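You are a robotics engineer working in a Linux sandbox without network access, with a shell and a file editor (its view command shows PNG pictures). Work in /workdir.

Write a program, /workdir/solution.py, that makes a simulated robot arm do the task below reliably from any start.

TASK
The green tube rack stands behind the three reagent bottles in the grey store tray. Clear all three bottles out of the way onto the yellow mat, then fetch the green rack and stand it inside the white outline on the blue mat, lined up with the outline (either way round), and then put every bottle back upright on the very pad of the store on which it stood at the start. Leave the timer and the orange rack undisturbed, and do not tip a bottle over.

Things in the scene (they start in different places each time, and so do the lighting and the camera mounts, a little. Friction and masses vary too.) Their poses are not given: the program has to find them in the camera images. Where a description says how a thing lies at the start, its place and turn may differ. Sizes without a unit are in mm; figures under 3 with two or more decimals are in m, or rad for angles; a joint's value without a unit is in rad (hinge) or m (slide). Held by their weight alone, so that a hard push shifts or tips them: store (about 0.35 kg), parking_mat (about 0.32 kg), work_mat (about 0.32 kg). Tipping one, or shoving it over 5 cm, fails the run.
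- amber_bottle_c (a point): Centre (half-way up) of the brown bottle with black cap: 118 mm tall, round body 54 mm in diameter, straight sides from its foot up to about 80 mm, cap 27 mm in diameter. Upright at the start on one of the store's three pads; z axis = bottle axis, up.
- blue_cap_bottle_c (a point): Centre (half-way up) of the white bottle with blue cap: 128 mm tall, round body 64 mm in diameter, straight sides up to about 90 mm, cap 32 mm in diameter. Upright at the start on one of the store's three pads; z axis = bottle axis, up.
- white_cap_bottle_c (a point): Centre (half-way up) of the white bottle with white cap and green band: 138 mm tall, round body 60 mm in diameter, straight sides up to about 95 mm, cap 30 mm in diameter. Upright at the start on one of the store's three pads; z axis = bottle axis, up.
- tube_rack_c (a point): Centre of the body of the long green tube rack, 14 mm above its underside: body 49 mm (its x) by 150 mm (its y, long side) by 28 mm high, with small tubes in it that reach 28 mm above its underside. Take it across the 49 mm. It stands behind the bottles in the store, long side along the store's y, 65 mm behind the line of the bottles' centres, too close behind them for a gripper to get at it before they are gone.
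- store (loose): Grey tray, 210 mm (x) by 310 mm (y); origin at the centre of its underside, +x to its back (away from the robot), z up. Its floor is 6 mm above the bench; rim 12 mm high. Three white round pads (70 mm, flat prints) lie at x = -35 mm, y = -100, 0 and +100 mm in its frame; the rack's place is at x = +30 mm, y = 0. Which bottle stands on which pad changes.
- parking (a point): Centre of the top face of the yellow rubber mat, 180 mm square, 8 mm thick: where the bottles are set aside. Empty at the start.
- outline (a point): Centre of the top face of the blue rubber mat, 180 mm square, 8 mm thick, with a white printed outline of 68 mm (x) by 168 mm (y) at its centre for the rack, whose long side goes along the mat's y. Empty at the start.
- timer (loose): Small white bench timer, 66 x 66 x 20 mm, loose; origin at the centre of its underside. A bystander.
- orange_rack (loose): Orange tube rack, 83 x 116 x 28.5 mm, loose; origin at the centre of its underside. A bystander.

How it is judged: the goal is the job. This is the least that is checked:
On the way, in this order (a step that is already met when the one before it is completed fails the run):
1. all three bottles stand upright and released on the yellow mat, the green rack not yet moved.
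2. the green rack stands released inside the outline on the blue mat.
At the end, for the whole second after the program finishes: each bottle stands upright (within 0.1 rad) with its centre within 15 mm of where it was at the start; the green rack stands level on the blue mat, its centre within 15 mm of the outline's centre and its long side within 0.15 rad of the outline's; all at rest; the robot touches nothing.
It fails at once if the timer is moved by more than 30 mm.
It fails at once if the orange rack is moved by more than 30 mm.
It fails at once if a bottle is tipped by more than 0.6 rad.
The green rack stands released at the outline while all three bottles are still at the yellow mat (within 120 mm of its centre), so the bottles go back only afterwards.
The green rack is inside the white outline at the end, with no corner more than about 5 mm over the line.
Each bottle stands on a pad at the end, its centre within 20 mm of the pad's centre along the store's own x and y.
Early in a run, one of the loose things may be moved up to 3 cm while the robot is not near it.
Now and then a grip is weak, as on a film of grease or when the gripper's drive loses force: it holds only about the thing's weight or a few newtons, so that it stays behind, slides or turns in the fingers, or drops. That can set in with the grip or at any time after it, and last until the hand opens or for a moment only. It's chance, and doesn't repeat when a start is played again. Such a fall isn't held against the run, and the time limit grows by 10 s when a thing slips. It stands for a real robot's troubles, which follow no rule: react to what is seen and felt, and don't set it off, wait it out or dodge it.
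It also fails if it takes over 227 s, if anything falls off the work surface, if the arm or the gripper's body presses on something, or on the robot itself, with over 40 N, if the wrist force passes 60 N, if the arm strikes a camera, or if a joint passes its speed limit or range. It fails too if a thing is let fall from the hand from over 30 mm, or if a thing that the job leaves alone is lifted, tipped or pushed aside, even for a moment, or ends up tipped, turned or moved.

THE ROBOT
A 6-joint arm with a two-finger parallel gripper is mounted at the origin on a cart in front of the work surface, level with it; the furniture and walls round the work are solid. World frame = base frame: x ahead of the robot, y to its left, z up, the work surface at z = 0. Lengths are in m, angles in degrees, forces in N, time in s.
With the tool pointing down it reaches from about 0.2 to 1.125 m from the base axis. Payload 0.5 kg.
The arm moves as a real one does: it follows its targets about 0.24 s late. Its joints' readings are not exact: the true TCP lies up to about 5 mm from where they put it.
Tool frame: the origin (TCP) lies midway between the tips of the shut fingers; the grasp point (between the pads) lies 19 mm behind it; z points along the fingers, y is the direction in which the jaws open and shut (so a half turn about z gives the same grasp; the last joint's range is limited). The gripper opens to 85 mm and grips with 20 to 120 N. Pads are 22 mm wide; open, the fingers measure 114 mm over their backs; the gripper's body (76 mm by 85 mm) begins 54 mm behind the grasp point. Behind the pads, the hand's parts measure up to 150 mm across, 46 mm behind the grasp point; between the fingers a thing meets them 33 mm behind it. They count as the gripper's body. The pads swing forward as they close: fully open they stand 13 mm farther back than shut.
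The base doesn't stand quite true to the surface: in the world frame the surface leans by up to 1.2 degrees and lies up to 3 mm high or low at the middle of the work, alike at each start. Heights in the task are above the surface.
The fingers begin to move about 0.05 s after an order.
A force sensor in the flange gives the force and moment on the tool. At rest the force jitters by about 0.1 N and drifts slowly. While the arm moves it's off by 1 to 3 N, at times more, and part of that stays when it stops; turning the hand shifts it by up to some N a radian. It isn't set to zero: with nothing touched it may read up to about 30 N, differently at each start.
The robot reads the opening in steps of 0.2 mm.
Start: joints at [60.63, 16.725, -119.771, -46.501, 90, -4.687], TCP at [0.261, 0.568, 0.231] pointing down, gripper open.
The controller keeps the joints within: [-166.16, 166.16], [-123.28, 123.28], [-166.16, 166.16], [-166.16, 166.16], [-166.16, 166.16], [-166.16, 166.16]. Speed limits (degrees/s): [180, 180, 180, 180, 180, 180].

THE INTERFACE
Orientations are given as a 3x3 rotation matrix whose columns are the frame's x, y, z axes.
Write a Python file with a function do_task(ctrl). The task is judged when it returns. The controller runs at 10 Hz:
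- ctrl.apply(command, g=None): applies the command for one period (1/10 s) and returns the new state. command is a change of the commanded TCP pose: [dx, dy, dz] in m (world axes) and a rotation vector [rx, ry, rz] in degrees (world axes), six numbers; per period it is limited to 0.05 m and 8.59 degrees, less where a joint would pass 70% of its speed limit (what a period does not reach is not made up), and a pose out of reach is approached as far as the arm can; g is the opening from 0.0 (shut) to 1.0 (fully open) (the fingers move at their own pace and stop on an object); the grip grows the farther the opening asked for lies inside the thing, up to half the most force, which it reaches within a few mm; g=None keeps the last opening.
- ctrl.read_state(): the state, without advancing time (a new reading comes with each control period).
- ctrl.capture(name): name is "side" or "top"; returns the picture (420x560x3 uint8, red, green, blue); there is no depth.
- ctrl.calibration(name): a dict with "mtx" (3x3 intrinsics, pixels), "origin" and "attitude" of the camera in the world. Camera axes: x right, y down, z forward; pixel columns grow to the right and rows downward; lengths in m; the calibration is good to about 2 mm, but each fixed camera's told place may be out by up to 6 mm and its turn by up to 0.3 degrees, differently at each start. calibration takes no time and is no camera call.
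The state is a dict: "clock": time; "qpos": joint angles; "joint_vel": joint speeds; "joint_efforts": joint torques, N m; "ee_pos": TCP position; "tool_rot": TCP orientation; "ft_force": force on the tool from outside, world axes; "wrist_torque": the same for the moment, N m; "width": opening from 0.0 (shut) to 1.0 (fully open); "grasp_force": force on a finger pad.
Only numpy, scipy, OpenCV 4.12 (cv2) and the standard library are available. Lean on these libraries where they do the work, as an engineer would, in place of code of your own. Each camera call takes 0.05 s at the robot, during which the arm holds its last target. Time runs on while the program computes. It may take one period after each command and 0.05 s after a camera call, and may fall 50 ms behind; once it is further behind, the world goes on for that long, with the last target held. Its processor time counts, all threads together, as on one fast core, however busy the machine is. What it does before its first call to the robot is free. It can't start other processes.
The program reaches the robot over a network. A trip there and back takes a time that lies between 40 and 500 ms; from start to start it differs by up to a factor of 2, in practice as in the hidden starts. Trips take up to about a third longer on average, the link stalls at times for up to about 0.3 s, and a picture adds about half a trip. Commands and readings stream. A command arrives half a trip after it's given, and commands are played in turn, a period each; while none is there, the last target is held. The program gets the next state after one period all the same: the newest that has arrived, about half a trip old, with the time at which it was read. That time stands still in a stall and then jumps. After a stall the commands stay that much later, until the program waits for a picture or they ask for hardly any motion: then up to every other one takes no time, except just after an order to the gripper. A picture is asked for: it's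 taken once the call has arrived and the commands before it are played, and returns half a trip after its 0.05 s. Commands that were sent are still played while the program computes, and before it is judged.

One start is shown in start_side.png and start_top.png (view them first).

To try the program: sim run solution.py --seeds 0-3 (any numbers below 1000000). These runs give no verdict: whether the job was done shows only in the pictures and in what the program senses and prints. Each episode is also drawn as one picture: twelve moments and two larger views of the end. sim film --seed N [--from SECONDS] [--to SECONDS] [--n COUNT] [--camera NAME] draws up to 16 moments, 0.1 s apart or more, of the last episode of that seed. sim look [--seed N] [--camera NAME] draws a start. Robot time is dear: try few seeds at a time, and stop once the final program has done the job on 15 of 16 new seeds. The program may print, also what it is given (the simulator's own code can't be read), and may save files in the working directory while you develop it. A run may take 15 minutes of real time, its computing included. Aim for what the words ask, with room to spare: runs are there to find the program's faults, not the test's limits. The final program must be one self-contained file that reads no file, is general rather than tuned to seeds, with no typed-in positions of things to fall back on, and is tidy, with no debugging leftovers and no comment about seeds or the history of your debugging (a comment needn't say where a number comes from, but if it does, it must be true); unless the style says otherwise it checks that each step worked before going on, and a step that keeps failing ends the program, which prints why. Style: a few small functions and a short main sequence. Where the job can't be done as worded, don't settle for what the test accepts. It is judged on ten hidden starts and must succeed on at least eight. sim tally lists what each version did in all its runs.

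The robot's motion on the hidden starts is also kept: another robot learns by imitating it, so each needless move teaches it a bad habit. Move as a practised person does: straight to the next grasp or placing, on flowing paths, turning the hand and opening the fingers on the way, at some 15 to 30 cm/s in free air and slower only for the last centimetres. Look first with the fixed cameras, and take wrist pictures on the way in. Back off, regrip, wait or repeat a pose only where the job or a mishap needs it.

View /workdir/start_side.png

View /workdir/start_top.png

```bash
cd /workdir; ls -la; sim --help; sim run --help; sim look --help; sim film --help; nproc; python3 -c "import cv2,scipy,numpy;print(cv2.__version__,scipy.__version__,numpy.__version__)"; python3 -c "import matplotlib"
```

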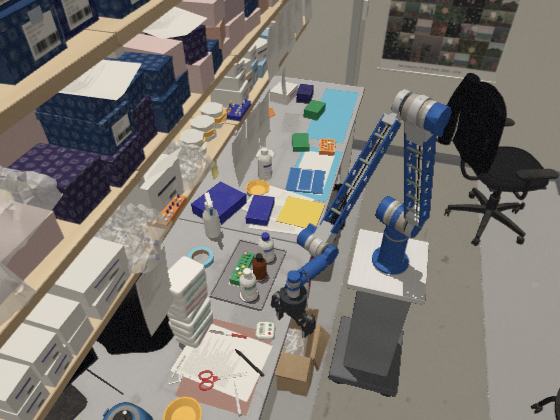

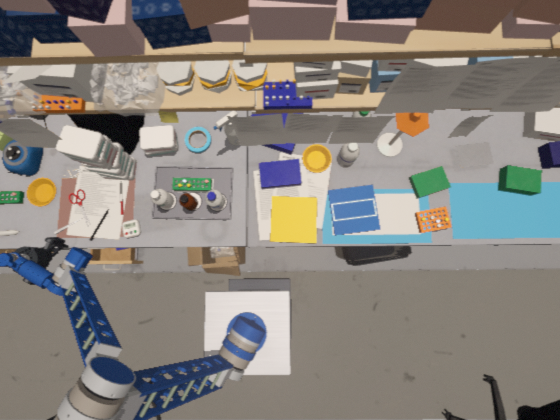

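```text
total 724
drwxr-xr-x  3 agent agent   4096 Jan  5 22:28 .
drwxr-xr-x 23 root  root    4096 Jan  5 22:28 ..
drwxr-xr-x  2 agent agent   4096 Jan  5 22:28 pics
-rw-r--r--  1 agent agent 404016 Jan  1  1970 start_side.png
-rw-r--r--  1 agent agent 321032 Jan  1  1970 start_top.png
usage: sim [-h] {run,look,film,tally} ...

positional arguments:
  {run,look,film,tally}

options:
  -h, --help            show this help message and exit
usage: sim run [-h] [--seeds SEEDS] [--film] program

positional arguments:
  program

options:
  -h, --help     show this help message and exit
  --seeds SEEDS
  --film
usage: sim look [-h] [--seed SEED] [--camera CAMERA]

options:
  -h, --help       show this help message and exit
  --seed SEED
  --camera CAMERA
usage: sim film [-h] [--seed SEED] [--from START] [--to STOP] [--n N]
                [--camera CAMERA]

options:
  -h, --help       show this help message and exit
  --seed SEED
  --from START
  --to STOP
  --n N
  --camera CAMERA
4
4.12.0 1.16.1 2.3.5
Traceback (most recent call last):
  File "<string>", line 1, in <module>
    import matplotlib
ModuleNotFoundError: No module named 'matplotlib'
```

```bash
cd /workdir; mkdir -p data; cat > grab.py <<'E'
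import numpy as np, cv2, pickle, time, glob
def do_task(ctrl):
    n=len(glob.glob('/workdir/data/s*.pkl'))
    d={}
    for c in ('top','side'):
        d[c]=(ctrl.capture(c),ctrl.calibration(c))
        print(c,d[c][1])
    d['top2']=ctrl.capture('top')
    d['s']=ctrl.read_state(); print(d['s'])
    import hashlib
    h=hashlib.md5(np.array(d['top'][1]['origin']).tobytes()).hexdigest()[:6]
    print(h)
    pickle.dump(d,open(f'data/s_{h}.pkl','wb'))
E
time sim run grab.py --seeds 0-3; ls data pics; sim look --seed 5; sim look --seed 5 --camera top
```

```text
seed 0: ran (2.4 s)
  peaks (forces smoothed over 0.04 s; joint_speed as a share of its limit): {'wrist_N': 0.15, 'joint_speed': 0.0}
  printed:
    top {'mtx': array([[353.82253621,   0.        , 276.07564982],
           [  0.        , 353.82253621, 207.43162614],
           [  0.        ,   0.        ,   1.        ]]), 'origin': array([ 0.23850848, -0.09963866,  1.36374173]), 'attitude': array([[ 0.00254081, -0.98334178,  0.18174841],
           [-0.99994353, -0.00437375, -0.00968496],
           [ 0.01031855, -0.18171354, -0.98329737]])}
    side {'mtx': array([[447.95080943,   0.        , 285.30382826],
           [  0.        , 447.95080943, 208.41443173],
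           [  0.        ,   0.        ,   1.        ]]), 'origin': array([0.04487623, 1.3146237 , 1.38072999]), 'attitude': array([[-0.96623443, -0.15598361,  0.20508572],
           [-0.2570819 ,  0.63710918, -0.72663663],
           [-0.01731859, -0.75482515, -0.65569738]])}
    {'clock': 1.0, 'qpos': array([  60.63007041,   16.76949465, -119.76910256,  -46.47072895,
             90.0005101 ,   -4.68720096]), 'joint_vel': array([ 0.06623201, -0.02512857, -0.03294575, -0.18760569,  0.0042305 ,
            0.01531159]), 'joint_efforts': array([ 2.03045792e-01, -1.75090088e+01,  1.28509723e+01, -1.77168951e+00,
            1.32806241e-02,  1.98018211e-04]), 'ee_pos': array([0.26095261, 0.56783896, 0.23078654]), 'tool_rot': array([[ 4.17592849e-01,  9.08634066e-01, -5.88704471e-04],
           [ 9.08633491e-01, -4.17593251e-01, -1.02791259e-03],
           [-1.17983541e-03, -1.05667649e-04, -9.99999298e-01]]), 'ft_force': array([ 2.55266073,  4.58823728, -8.59874674]), 'wrist_torque': array([ 0.09405955, -0.13814616, -0.05165154]), 'grasp_force': 0.0, 'width': 1.0012997658079625}
    d8409a
seed 1: ran (2.14 s)
  peaks (forces smoothed over 0.04 s; joint_speed as a share of its limit): {'wrist_N': 0.15, 'joint_speed': 0.0}
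  printed:
    top {'mtx': array([[353.82253621,   0.        , 276.07564982],
           [  0.        , 353.82253621, 207.43162614],
           [  0.        ,   0.        ,   1.        ]]), 'origin': array([ 0.23832689, -0.11036492,  1.35934205]), 'attitude': array([[-0.01918525, -0.98732564,  0.15754365],
           [-0.99974767,  0.01710278, -0.01456355],
           [ 0.01168454, -0.1577833 , -0.98740463]])}
    side {'mtx': array([[447.95080943,   0.        , 285.30382826],
           [  0.        , 447.95080943, 208.41443173],
           [  0.        ,   0.        ,   1.        ]]), 'origin': array([0.0622376 , 1.31980212, 1.40405764]), 'attitude': array([[-0.96918312, -0.15350698,  0.19266471],
           [-0.2460047 ,  0.64399559, -0.72439724],
           [-0.01287519, -0.74947   , -0.66191309]])}
    {'clock': 0.75, 'qpos': array([  60.62981169,   16.76900216, -119.76903516,  -46.4689361 ,
             89.99978702,   -4.68549607]), 'joint_vel': array([-0.05141   , -0.05592354,  0.11242846,  0.0293408 ,  0.113346  ,
            0.01563732]), 'joint_efforts': array([ 2.01233588e-01, -1.75102500e+01,  1.28443687e+01, -1.76358299e+00,
            9.34648487e-03, -2.84578597e-03]), 'ee_pos': array([0.26095461, 0.56783134, 0.23078786]), 'tool_rot': array([[ 4.17623976e-01,  9.08619760e-01, -5.88264972e-04],
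           [ 9.08619155e-01, -4.17624380e-01, -1.05285266e-03],
           [-1.20231653e-03, -9.48123059e-05, -9.99999273e-01]]), 'ft_force': array([ 0.37374086, -4.54592057, -2.51045367]), 'wrist_torque': array([-0.06041864,  0.01667885, -0.05755004]), 'grasp_force': 0.0, 'width': 1.0012997658079625}
    b237fa
seed 2: ran (2.43 s)
  peaks (forces smoothed over 0.04 s; joint_speed as a share of its limit): {'wrist_N': 0.15, 'joint_speed': 0.0}
  printed:
    top {'mtx': array([[353.82253621,   0.        , 276.07564982],
           [  0.        , 353.82253621, 207.43162614],
           [  0.        ,   0.        ,   1.        ]]), 'origin': array([ 0.22432501, -0.11765796,  1.38813885]), 'attitude': array([[-2.90296946e-02, -9.83721694e-01,  1.77338391e-01],
           [-9.99578550e-01,  2.85673357e-02, -5.16048517e-03],
           [ 1.03958789e-05, -1.77413459e-01, -9.84136405e-01]])}
    side {'mtx': array([[447.95080943,   0.        , 285.30382826],
           [  0.        , 447.95080943, 208.41443173],
           [  0.        ,   0.        ,   1.        ]]), 'origin': array([0.0673629 , 1.31471037, 1.39923389]), 'attitude': array([[-0.96572545, -0.15203933,  0.2103768 ],
           [-0.2581362 ,  0.64749813, -0.71701595],
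           [-0.02720396, -0.74674642, -0.66455228]])}
    {'clock': 0.975, 'qpos': array([  60.62900017,   16.76962008, -119.768     ,  -46.46882971,
             89.99921105,   -4.6867659 ]), 'joint_vel': array([-0.13440374,  0.15985595, -0.06940049, -0.05998407,  0.14158395,
            0.0930701 ]), 'joint_efforts': array([ 2.12899654e-01, -1.75115996e+01,  1.28474653e+01, -1.76611668e+00,
            1.32556269e-02,  1.60288787e-03]), 'ee_pos': array([0.26096909, 0.56783473, 0.23078922]), 'tool_rot': array([[ 4.17616711e-01,  9.08623107e-01, -5.76858641e-04],
           [ 9.08622500e-01, -4.17617101e-01, -1.05304680e-03],
           [-1.19772869e-03, -8.43768000e-05, -9.99999279e-01]]), 'ft_force': array([-0.12187615, -2.0089772 , -7.25291552]), 'wrist_torque': array([ 0.08155134,  0.09091238, -0.03704964]), 'grasp_force': 0.0, 'width': 1.0012997658079625}
    89563a
seed 3: ran (2.16 s)
  peaks (forces smoothed over 0.04 s; joint_speed as a share of its limit): {'wrist_N': 0.15, 'joint_speed': 0.0}
  printed:
    top {'mtx': array([[353.82253621,   0.        , 276.07564982],
           [  0.        , 353.82253621, 207.43162614],
           [  0.        ,   0.        ,   1.        ]]), 'origin': array([ 0.23962288, -0.1181243 ,  1.38320438]), 'attitude': array([[-0.0123572 , -0.98627269,  0.16466171],
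           [-0.99991844,  0.01165726, -0.00521649],
           [ 0.00322538, -0.16471274, -0.98633631]])}
    side {'mtx': array([[447.95080943,   0.        , 285.30382826],
           [  0.        , 447.95080943, 208.41443173],
           [  0.        ,   0.        ,   1.        ]]), 'origin': array([0.04434783, 1.31222632, 1.39573153]), 'attitude': array([[-0.95495444, -0.20700106,  0.21263248],
           [-0.2964079 ,  0.6308413 , -0.71706458],
           [ 0.01429577, -0.74778995, -0.66378145]])}
    {'clock': 0.7833, 'qpos': array([  60.62909584,   16.76989269, -119.7697294 ,  -46.47190927,
             90.00008008,   -4.68583014]), 'joint_vel': array([ 0.11554392, -0.05995501,  0.01066527,  0.0299424 , -0.01263751,
            0.05798521]), 'joint_efforts': array([ 2.08316258e-01, -1.75065095e+01,  1.28451576e+01, -1.76749916e+00,
            1.10774274e-02, -1.50245170e-03]), 'ee_pos': array([0.26096283, 0.56783228, 0.23078018]), 'tool_rot': array([[ 4.17630045e-01,  9.08616975e-01, -5.80850674e-04],
           [ 9.08616398e-01, -4.17630438e-01, -1.02921945e-03],
           [-1.17774719e-03, -9.79374811e-05, -9.99999302e-01]]), 'ft_force': array([1.93208207, 0.58292999, 0.56361828]), 'wrist_torque': array([ 0.00128362, -0.03059544, -0.01729104]), 'grasp_force': 0.0, 'width': 1.0012997658079625}
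    10e87b
4 run
data:
s_10e87b.pkl
s_89563a.pkl
s_b237fa.pkl
s_d8409a.pkl

pics:
picture: /workdir/pics/look_1.png
picture: /workdir/pics/look_2.png

real	0m7.362s
user	0m0.021s
sys	0m0.011s
```

```bash
cd /workdir; cd data; mv s_d8409a.pkl 0.pkl; mv s_b237fa.pkl 1.pkl; mv s_89563a.pkl 2.pkl; mv s_10e87b.pkl 3.pkl; cd ..; python3 -c "
import cv2,pickle,numpy as np
print(cv2.imread('pics/look_1.png').shape)
T=[];S=[]
for i in range(4):
    d=pickle.load(open(f'data/{i}.pkl','rb'))
    T.append(cv2.resize(d['top'][0][130:270,100:480,::-1],None,fx=4,fy=4,interpolation=cv2.INTER_CUBIC))
    S.append(cv2.resize(d['side'][0][130:350,190:350,::-1],None,fx=4,fy=4,interpolation=cv2.INTER_CUBIC))
    print(np.std(d['top'][0].astype(float)-d['top2']))
cv2.imwrite('t.png',np.vstack(T[:3]));cv2.imwrite('s.png',np.hstack(S[:3]))
"
```

View /workdir/t.png

View /workdir/s.png

```text
(420, 560, 3)
1.6551373940807312
1.8019065991089105
1.862011772640996
1.8030609803081812
```

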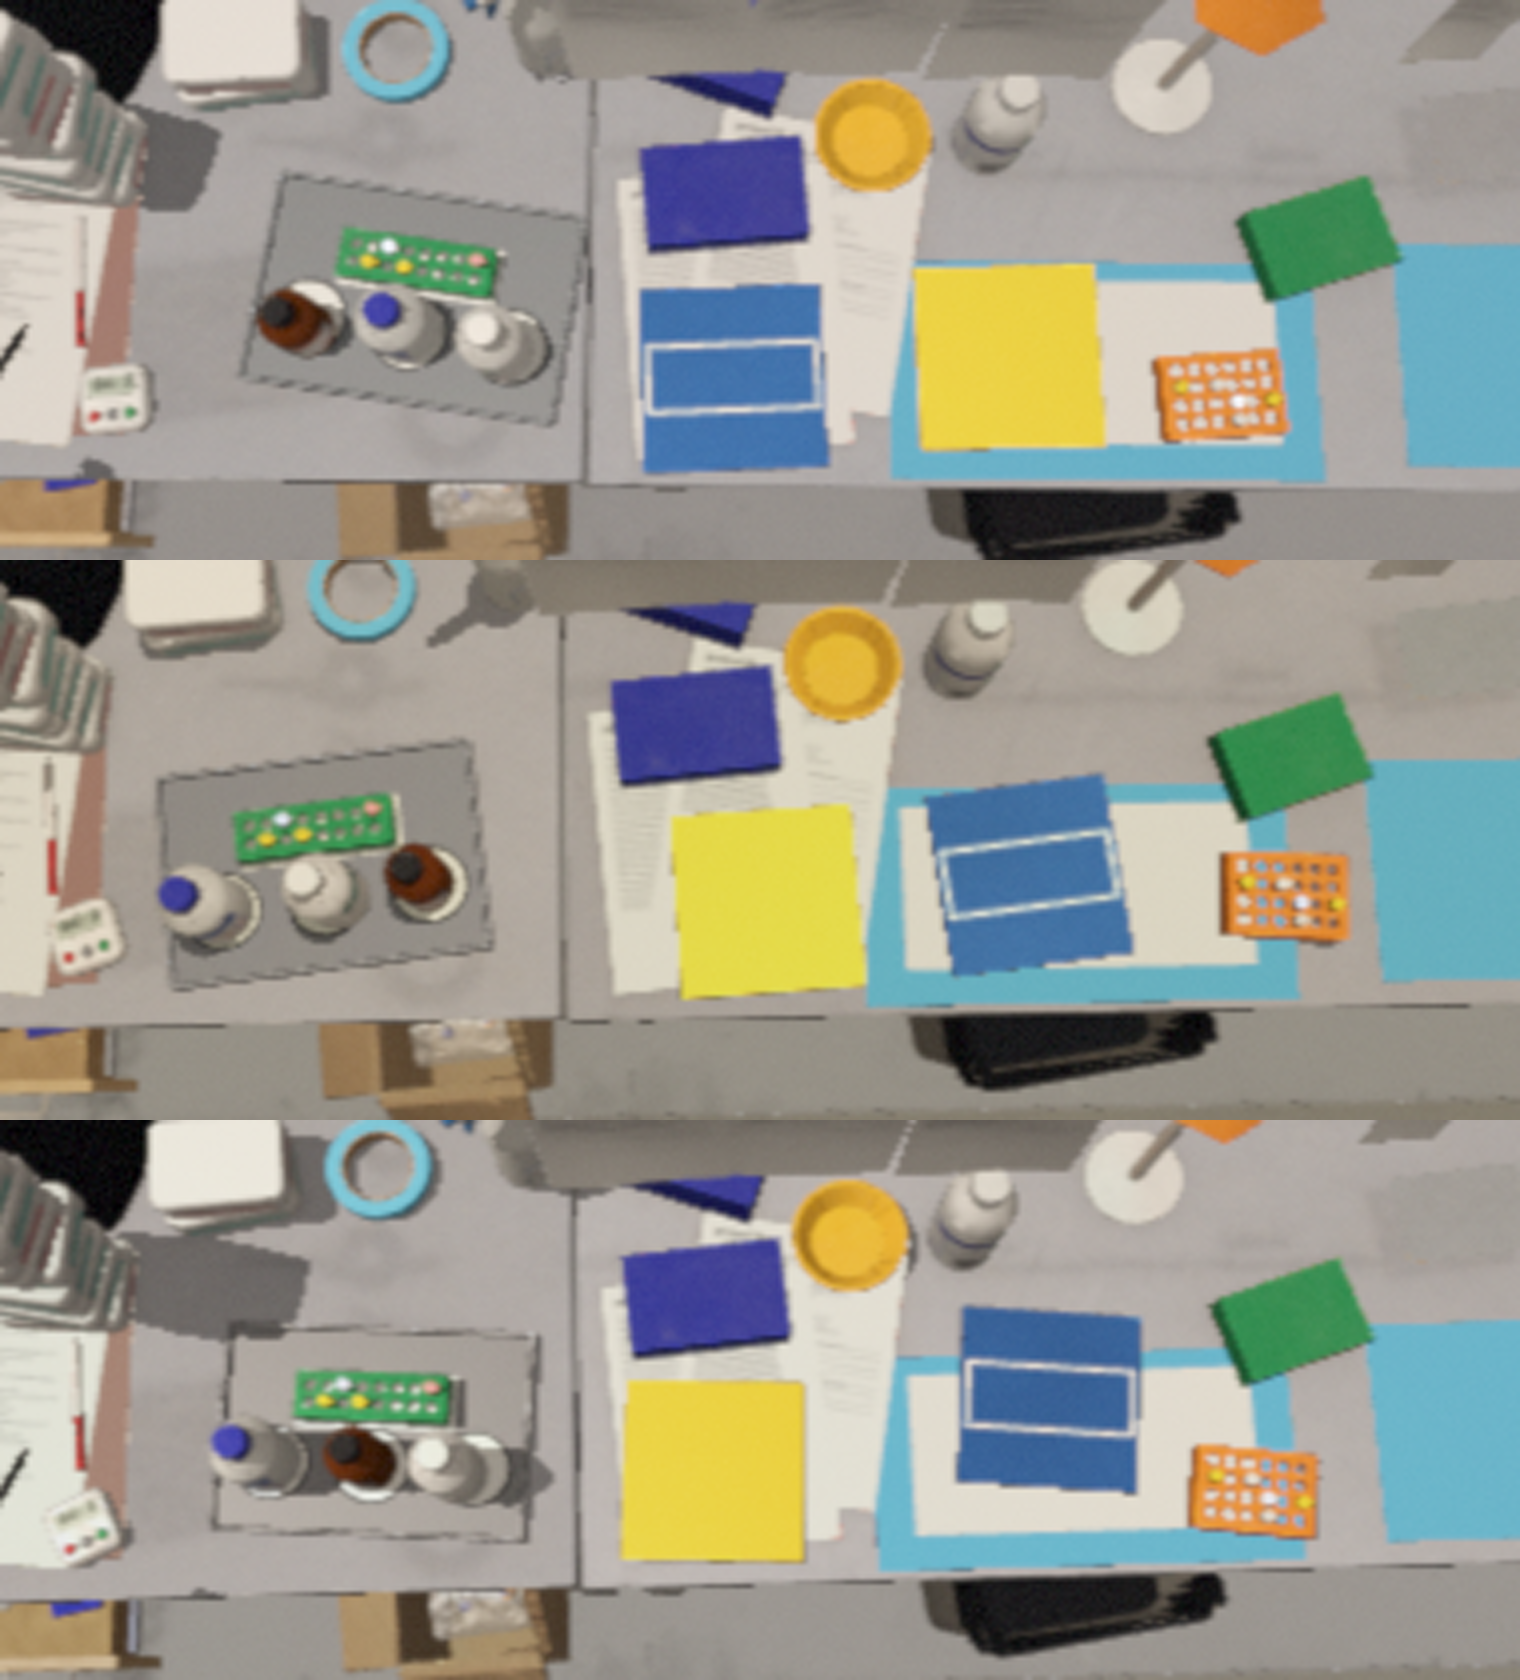

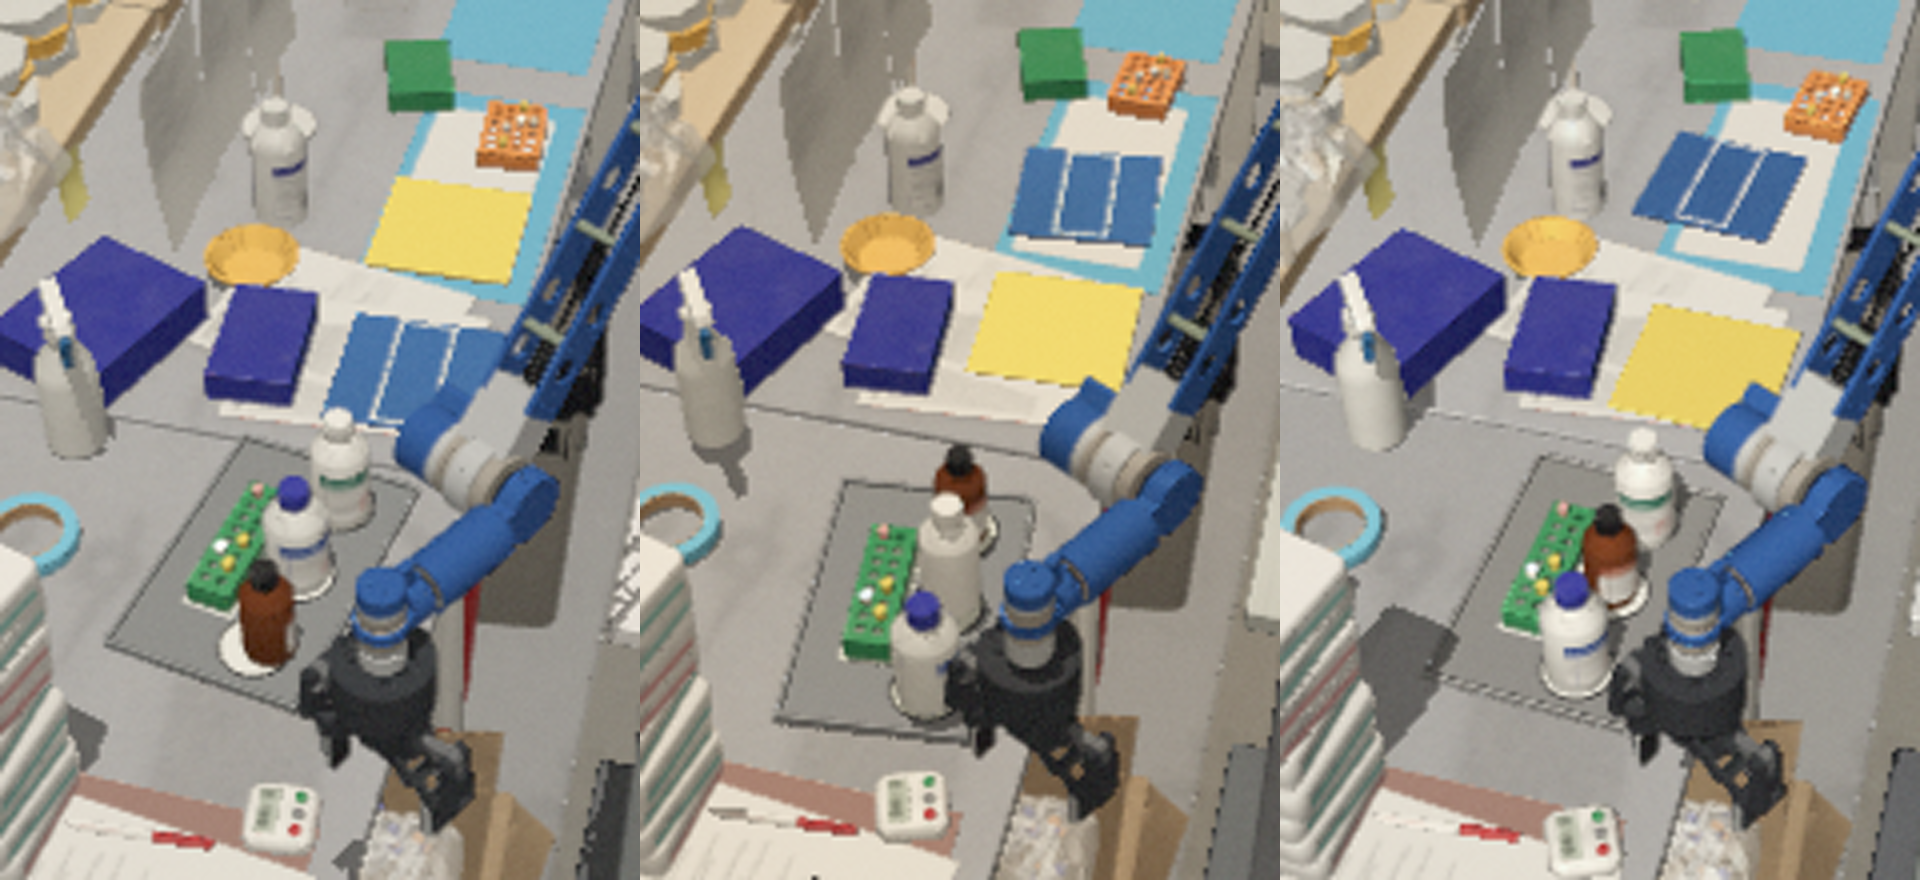

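```bash
cd /workdir; cat > grab.py <<'E'
import numpy as np, pickle, hashlib
def do_task(ctrl):
    d={c:(ctrl.capture(c),ctrl.calibration(c)) for c in ('top','side')}
    h=hashlib.md5(np.array(d['top'][1]['origin']).tobytes()).hexdigest()[:6]
    print('H',h, ctrl.read_state()['clock'])
    pickle.dump(d,open(f'data/s_{h}.pkl','wb'))
E
sim run grab.py --seeds 4-15 | awk '/^seed/{s=$2+0} / H /{print s,$2,$3; system("mv data/s_"$2".pkl data/"s".pkl")}'
cat > lib.py <<'E'
import cv2,pickle,numpy as np
def load(i): return pickle.load(open(f'data/{i}.pkl','rb'))
def proj(c,P):
    q=(np.asarray(P,float)-c['origin'])@c['attitude']@c['mtx'].T
    return q[...,:2]/q[...,2:]
def back(c,uv,z):
    d=c['attitude']@np.linalg.solve(c['mtx'],[*uv,1]); return c['origin']+d*(z-c['origin'][2])/d[2]
def ortho(im,c,z,res=.001,x=(.25,.85),y=(-.85,.6)):
    X,Y=np.meshgrid(np.arange(x[1],x[0],-res),np.arange(y[1],y[0],-res),indexing='ij')
    uv=proj(c,np.dstack([X,Y,X*0+z])).astype(np.float32)
    return cv2.remap(im,uv,None,cv2.INTER_CUBIC)
def tri(d,a,b):
    A=0;B=0
    for n,uv in(('top',a),('side',b)):
        c=d[n][1];r=c['attitude']@np.linalg.solve(c['mtx'],[*uv,1]);r/=np.linalg.norm(r);M=np.eye(3)-np.outer(r,r);A=A+M;B=B+M@c['origin']
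    return np.linalg.solve(A,B)
E
python3 -c "
from lib import *
np.set_printoptions(precision=1,suppress=True,linewidth=200)
d=load(1)
cv2.imwrite('o.png',np.vstack([ortho(*d[c],0) for c in ('top','side')])[...,::-1])
cv2.imwrite('t.png',np.vstack([np.hstack([ortho(*load(i+j)['top'],0,.0015,(.3,.72),(-.75,.55)) for j in (0,1)]) for i in range(4,16,2)])[...,::-1])
cv2.imwrite('s.png',np.hstack([cv2.resize(d[c][0][:300,100:400,::-1],None,fx=3,fy=3,interpolation=cv2.INTER_CUBIC) for c in ('top','side')]))
"
```

View /workdir/o.png

View /workdir/t.png

View /workdir/s.png

```text
4 062152 0.525
5 07811d 0.725
6 101127 0.4917
7 579e07 0.5167
8 2c094e 0.6
9 41d077 0.5583
10 641b92 0.4833
11 71a978 0.6667
12 990b91 0.45
13 8572ff 0.7
14 d5ce48 0.5083
15 8eb53d 0.5583
```

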